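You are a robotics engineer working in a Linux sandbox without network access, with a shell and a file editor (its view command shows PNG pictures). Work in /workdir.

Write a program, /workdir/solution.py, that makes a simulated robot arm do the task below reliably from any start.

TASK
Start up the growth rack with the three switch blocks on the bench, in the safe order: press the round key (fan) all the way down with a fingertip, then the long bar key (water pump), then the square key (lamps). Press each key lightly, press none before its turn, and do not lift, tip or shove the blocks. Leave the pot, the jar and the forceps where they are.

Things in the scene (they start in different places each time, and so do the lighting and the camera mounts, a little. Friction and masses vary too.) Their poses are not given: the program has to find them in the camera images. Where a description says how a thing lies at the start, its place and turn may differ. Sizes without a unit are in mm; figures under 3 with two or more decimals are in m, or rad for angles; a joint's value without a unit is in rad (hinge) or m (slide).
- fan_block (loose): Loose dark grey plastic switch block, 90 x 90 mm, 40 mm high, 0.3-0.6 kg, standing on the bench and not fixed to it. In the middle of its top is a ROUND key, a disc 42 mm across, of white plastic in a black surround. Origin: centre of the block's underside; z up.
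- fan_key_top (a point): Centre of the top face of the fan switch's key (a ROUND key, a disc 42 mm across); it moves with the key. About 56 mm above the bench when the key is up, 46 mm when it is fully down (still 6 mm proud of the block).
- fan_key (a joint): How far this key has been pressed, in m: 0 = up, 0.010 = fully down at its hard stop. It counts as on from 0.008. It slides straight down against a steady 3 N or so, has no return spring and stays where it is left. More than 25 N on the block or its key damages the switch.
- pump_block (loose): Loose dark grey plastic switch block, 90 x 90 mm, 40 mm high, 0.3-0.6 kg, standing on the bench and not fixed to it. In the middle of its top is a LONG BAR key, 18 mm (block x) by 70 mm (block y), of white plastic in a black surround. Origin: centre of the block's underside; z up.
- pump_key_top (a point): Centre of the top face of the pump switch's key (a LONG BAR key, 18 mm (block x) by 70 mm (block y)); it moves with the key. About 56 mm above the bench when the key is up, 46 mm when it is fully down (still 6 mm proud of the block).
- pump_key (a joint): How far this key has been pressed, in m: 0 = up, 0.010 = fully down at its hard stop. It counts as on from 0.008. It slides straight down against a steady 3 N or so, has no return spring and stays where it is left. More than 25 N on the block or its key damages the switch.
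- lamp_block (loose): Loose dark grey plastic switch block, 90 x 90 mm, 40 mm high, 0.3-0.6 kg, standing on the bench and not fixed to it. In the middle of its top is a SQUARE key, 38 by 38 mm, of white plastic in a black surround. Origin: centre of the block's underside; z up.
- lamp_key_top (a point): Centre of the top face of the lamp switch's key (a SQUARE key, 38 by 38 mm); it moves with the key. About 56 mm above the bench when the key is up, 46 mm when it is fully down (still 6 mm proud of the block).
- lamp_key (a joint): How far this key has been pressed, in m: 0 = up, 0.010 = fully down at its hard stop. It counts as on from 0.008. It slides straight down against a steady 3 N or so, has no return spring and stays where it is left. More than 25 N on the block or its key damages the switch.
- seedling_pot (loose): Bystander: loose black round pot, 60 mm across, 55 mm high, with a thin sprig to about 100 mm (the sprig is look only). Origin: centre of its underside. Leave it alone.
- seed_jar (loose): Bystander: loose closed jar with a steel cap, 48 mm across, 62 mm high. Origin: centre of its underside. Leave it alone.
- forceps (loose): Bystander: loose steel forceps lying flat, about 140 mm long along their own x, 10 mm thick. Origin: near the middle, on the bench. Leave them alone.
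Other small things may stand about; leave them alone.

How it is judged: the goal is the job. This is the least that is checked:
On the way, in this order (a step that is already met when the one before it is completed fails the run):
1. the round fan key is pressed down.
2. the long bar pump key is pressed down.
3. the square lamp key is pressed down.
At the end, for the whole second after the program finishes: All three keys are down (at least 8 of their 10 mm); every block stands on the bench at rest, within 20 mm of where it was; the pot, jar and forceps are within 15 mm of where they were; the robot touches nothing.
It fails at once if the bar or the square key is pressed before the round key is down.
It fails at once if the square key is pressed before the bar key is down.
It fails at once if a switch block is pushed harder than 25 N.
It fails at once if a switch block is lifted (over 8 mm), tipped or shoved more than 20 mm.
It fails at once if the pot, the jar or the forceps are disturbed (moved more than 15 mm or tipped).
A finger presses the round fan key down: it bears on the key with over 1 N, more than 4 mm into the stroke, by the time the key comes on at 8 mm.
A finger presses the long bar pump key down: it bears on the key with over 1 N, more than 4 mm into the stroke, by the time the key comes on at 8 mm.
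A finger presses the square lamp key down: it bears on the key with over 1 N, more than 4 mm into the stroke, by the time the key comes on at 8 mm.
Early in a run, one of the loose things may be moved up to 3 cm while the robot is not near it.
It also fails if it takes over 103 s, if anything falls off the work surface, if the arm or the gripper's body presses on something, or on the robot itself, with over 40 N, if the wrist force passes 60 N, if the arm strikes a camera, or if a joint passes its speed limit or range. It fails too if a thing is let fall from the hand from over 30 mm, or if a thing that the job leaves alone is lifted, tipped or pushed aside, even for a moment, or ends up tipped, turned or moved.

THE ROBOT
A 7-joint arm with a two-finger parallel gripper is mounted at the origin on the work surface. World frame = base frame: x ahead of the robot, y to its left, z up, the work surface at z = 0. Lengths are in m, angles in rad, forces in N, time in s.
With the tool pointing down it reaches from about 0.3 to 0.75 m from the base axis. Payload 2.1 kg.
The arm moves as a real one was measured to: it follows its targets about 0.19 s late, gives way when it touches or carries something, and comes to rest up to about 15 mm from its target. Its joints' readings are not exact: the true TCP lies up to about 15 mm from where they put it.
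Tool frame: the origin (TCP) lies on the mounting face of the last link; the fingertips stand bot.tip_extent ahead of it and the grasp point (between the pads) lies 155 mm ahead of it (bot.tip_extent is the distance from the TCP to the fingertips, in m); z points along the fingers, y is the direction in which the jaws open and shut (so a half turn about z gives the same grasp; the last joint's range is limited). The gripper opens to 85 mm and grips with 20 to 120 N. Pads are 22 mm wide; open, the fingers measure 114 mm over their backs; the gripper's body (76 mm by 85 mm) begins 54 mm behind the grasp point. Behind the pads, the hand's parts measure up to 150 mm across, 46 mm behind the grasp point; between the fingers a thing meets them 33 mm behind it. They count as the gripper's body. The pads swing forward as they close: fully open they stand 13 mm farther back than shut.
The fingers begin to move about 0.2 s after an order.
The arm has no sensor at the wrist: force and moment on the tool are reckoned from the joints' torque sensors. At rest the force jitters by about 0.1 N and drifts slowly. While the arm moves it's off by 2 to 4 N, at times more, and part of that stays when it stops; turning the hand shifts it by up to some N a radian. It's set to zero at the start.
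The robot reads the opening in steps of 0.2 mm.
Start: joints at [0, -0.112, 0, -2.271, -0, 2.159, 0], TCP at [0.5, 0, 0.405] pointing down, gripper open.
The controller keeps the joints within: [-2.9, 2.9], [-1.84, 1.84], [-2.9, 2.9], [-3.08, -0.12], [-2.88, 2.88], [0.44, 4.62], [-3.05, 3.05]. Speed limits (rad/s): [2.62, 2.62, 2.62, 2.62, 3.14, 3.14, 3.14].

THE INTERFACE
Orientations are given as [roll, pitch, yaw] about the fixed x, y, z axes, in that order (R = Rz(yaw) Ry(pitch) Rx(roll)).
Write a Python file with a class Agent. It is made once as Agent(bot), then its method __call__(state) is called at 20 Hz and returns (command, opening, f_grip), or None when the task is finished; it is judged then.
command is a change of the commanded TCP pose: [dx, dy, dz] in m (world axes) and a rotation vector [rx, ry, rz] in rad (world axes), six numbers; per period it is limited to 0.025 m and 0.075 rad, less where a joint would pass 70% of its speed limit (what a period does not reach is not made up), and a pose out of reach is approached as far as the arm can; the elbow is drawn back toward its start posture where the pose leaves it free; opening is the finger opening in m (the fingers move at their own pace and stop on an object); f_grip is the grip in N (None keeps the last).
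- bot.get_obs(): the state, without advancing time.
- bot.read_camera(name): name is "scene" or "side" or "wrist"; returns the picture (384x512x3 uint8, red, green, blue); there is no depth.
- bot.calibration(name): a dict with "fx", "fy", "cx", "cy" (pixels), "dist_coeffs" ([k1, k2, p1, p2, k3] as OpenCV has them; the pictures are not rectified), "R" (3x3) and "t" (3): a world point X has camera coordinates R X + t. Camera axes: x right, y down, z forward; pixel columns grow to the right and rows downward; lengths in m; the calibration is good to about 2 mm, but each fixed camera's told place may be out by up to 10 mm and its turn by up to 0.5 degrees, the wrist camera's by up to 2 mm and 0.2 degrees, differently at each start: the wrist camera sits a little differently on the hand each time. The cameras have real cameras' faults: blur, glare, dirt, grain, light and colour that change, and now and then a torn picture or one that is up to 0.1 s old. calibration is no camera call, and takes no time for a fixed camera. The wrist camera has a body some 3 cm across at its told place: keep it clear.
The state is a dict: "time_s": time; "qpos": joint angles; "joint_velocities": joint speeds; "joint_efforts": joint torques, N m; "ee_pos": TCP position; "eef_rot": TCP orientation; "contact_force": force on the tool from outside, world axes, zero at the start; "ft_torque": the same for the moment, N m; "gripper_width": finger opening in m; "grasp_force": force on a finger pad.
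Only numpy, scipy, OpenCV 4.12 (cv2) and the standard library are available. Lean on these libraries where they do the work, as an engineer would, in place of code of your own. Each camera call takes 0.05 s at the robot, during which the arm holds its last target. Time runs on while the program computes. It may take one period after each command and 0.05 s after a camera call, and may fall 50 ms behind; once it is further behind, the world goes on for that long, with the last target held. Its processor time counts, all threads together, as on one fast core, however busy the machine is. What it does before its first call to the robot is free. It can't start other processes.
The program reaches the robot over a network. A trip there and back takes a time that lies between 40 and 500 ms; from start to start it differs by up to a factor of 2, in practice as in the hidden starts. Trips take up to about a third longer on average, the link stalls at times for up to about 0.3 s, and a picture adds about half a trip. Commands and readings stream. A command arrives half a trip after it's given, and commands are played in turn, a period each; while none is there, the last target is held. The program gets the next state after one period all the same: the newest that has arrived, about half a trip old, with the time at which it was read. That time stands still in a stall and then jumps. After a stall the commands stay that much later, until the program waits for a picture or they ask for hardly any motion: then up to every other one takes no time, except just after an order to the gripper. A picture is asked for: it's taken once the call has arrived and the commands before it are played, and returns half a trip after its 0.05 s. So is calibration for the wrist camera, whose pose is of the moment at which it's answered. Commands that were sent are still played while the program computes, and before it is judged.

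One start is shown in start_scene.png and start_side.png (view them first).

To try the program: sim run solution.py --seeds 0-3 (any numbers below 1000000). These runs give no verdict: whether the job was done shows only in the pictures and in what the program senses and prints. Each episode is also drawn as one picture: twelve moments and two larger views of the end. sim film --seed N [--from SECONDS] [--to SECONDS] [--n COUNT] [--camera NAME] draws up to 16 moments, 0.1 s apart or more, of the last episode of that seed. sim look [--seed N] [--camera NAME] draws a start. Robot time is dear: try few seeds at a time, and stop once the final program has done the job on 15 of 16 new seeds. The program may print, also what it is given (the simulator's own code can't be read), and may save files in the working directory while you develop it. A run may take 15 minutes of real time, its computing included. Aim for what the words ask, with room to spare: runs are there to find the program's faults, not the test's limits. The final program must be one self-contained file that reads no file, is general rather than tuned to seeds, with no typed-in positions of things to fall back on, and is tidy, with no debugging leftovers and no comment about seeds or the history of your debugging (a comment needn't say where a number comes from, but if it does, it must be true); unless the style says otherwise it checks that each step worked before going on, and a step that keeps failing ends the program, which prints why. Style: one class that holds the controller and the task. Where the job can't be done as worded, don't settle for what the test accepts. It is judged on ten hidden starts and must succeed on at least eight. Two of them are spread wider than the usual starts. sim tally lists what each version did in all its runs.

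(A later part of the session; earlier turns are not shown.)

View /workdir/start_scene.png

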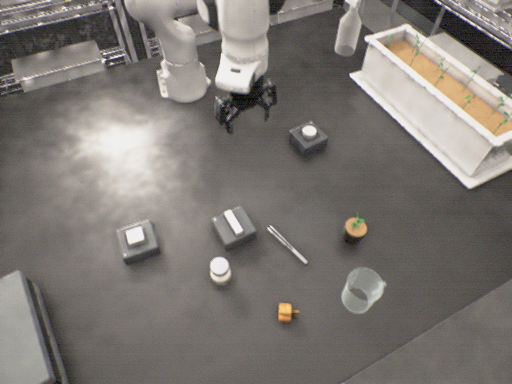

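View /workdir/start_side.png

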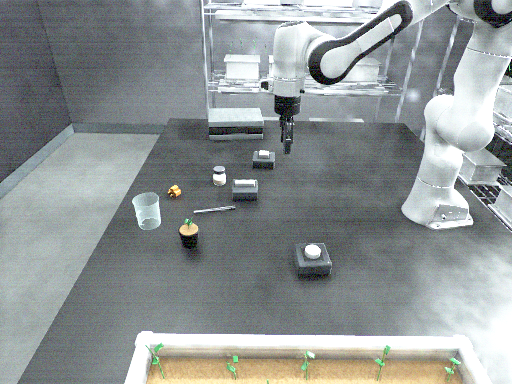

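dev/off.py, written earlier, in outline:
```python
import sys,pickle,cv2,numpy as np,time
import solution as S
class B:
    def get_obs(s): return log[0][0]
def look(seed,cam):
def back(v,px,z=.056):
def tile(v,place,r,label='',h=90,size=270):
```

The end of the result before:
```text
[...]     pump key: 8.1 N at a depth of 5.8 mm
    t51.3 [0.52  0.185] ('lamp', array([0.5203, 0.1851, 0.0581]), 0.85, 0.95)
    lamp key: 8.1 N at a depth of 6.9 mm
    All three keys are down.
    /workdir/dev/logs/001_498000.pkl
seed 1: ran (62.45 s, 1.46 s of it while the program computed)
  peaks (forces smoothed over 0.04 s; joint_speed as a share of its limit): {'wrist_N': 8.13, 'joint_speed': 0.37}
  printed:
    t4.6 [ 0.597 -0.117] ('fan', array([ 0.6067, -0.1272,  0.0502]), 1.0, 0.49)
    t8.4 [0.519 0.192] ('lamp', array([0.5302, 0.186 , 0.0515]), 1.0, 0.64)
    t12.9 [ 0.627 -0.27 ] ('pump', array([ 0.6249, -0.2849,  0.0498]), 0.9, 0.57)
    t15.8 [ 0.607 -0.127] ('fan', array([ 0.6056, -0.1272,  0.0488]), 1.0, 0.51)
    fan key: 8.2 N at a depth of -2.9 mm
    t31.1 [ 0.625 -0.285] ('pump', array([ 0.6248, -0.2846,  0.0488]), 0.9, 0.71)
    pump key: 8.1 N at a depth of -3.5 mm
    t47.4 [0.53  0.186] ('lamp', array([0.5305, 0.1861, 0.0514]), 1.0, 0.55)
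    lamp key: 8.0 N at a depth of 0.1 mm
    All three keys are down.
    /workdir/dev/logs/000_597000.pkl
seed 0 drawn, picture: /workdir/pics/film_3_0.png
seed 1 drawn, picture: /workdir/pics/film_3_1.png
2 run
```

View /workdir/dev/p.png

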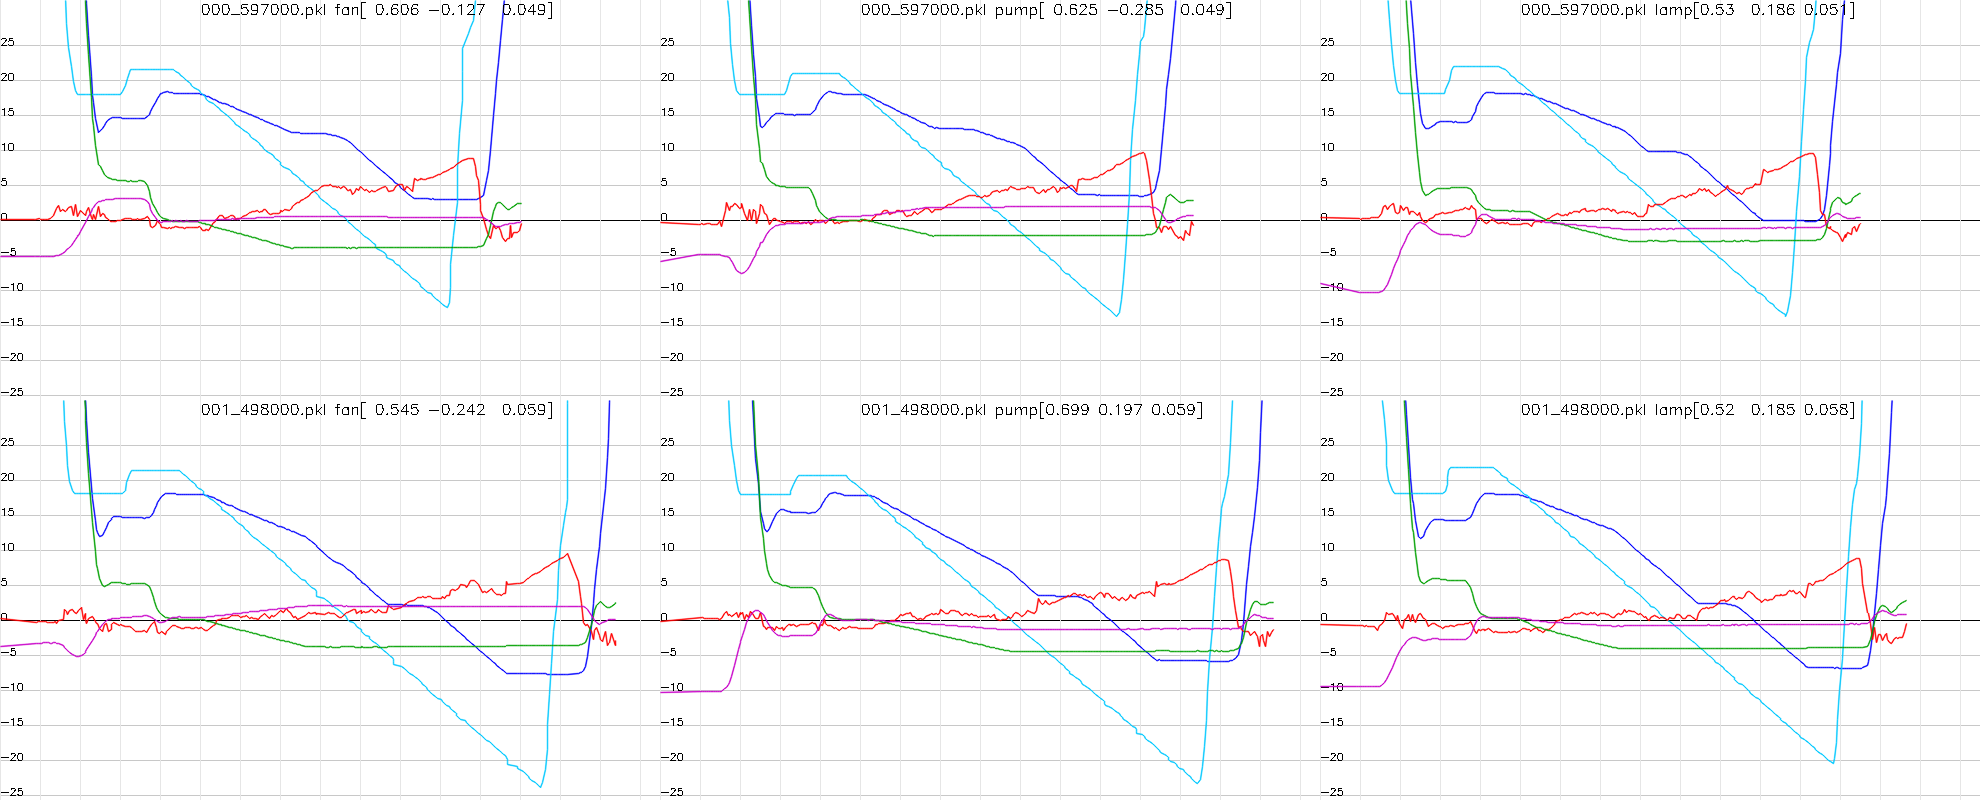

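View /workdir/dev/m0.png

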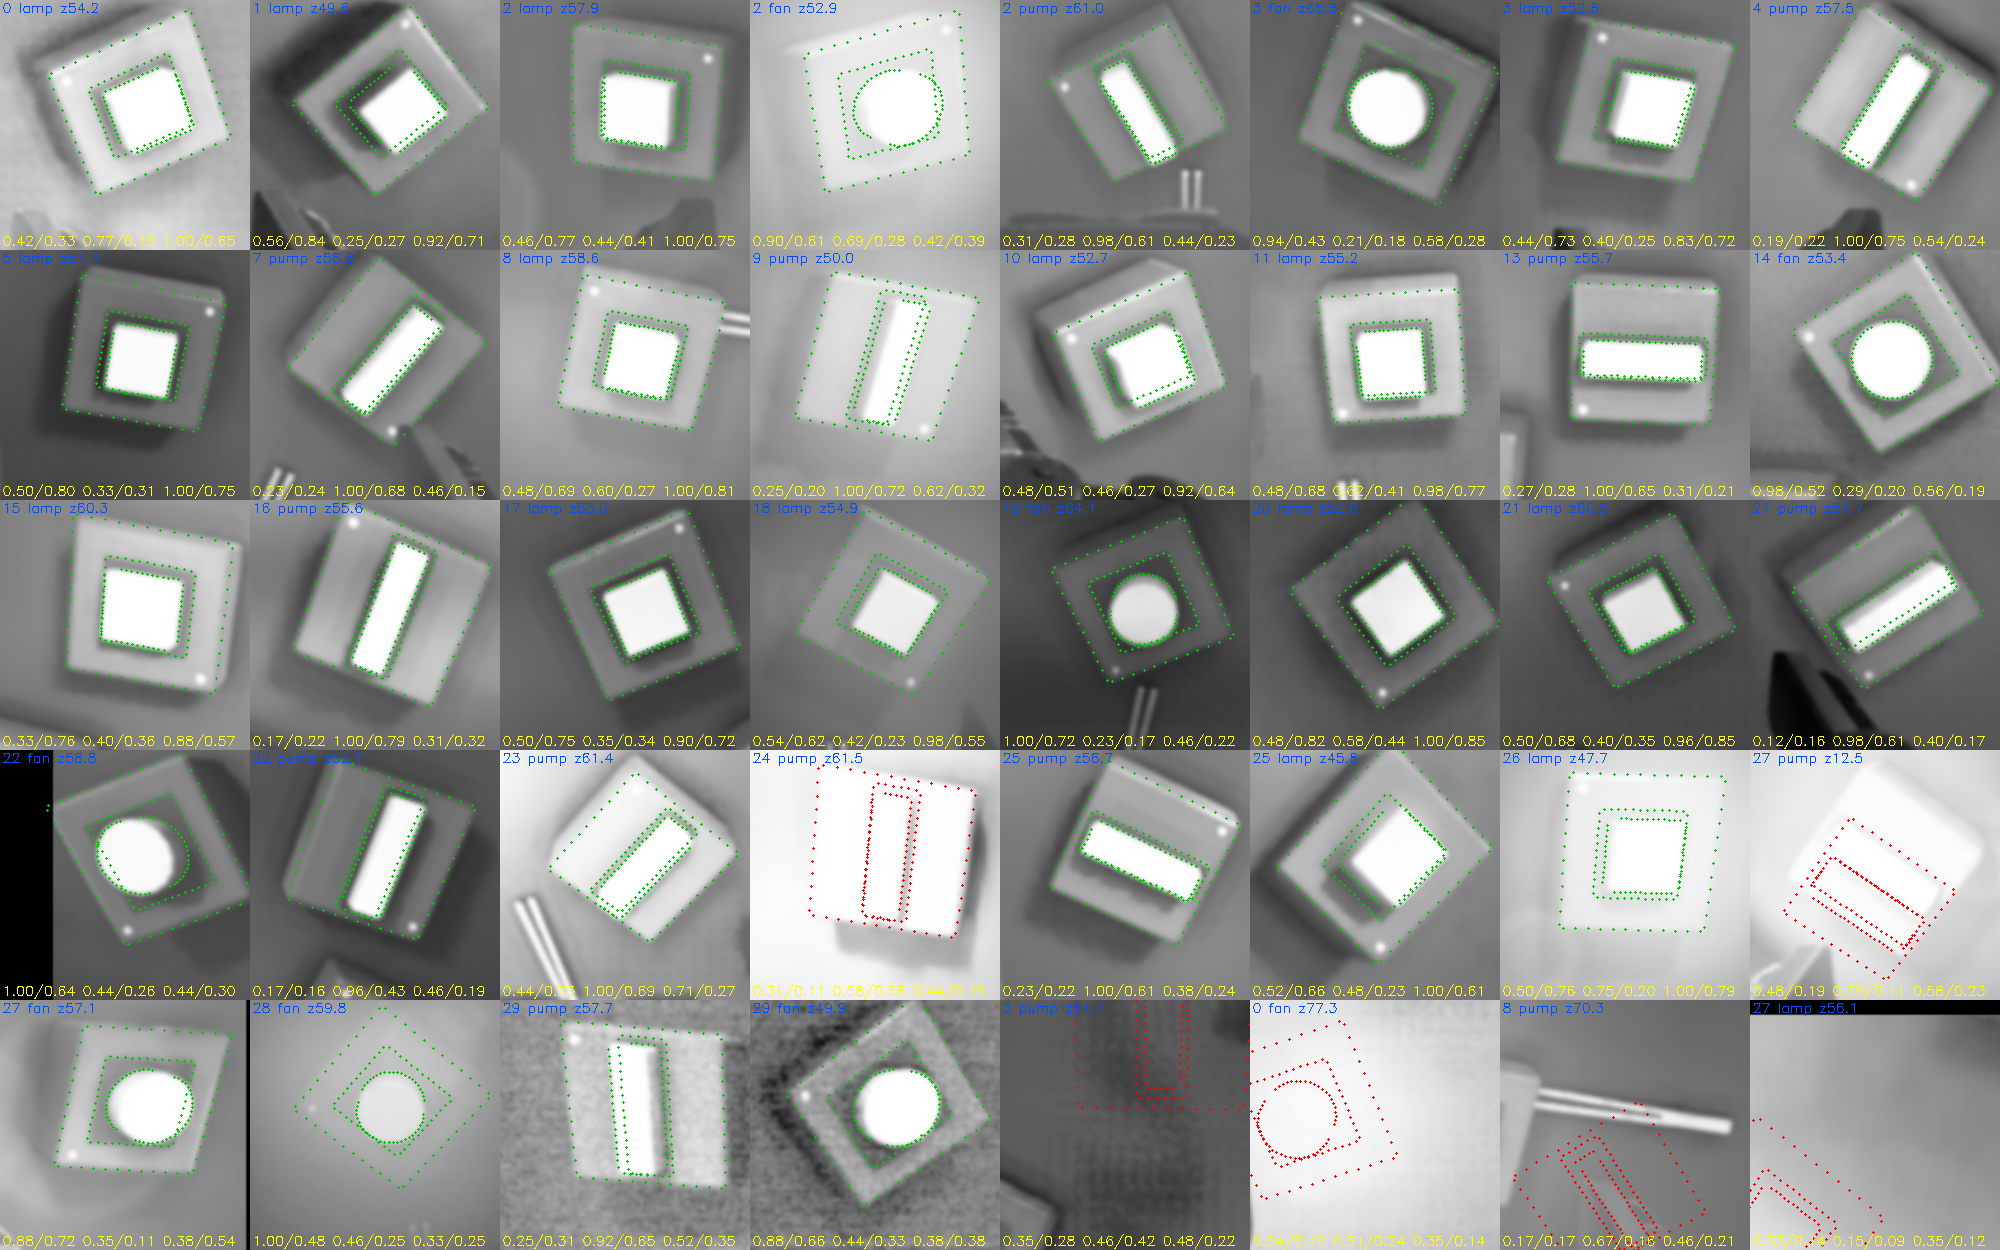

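```bash
cd /workdir; cat > dev/replay.py <<'E'
from off import *
import glob
T=[]
for fn in sorted(glob.glob('/workdir/dev/logs/*.pkl'))[-int(sys.argv[1]):]:
    D=pickle.load(open(fn,'rb'))
    for v,p,t in D['views']:
        v=S.View(*v);r=A.recognise(v,p);T.append(tile(v,p,r,fn[-14:-11],h=100,size=int(sys.argv[2])))
        if r: print(fn[-14:],r.name,A.poses[r.name],-v.R.T@v.t)
sheet(T,2000//int(sys.argv[2]),'/workdir/dev/m0.png')
E
cd dev; python3 replay.py 2 500
```

View /workdir/dev/m0.png

View /workdir/pics/film_3_1.png

```text
000_597000.pkl fan [ 0.6067 -0.1272  0.0502  0.3359  0.8669] [ 0.5961 -0.1154  0.2898]
000_597000.pkl lamp [0.5302 0.186  0.0515 0.7416 0.7582] [0.5276 0.1888 0.2906]
000_597000.pkl pump [ 0.6249 -0.2849  0.0498  1.627   0.9236] [ 0.6239 -0.266   0.2912]
000_597000.pkl fan [ 0.6056 -0.1272  0.0488  0.3365  0.7783] [ 0.6149 -0.129   0.2905]
000_597000.pkl pump [ 0.6248 -0.2846  0.0488  1.6312  1.11  ] [ 0.6235 -0.2808  0.2916]
000_597000.pkl lamp [0.5305 0.1861 0.0514 0.7417 0.7934] [0.5268 0.1818 0.2928]
001_498000.pkl lamp [0.5203 0.185  0.0584 0.4515 1.0184] [0.4958 0.192  0.2926]
001_498000.pkl pump [0.6987 0.1964 0.0598 2.5362 0.7238] [0.6822 0.216  0.2918]
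001_498000.pkl fan [ 0.5453 -0.2413  0.0605  1.0065  0.6417] [ 0.5392 -0.2259  0.2907]
001_498000.pkl fan [ 0.5451 -0.2417  0.0592  1.005   0.6065] [ 0.5403 -0.2382  0.2934]
001_498000.pkl pump [0.6987 0.1969 0.0586 2.5366 0.9602] [0.6979 0.1932 0.2916]
001_498000.pkl lamp [0.5203 0.1851 0.0581 0.4484 0.9233] [0.5256 0.1827 0.2908]
```

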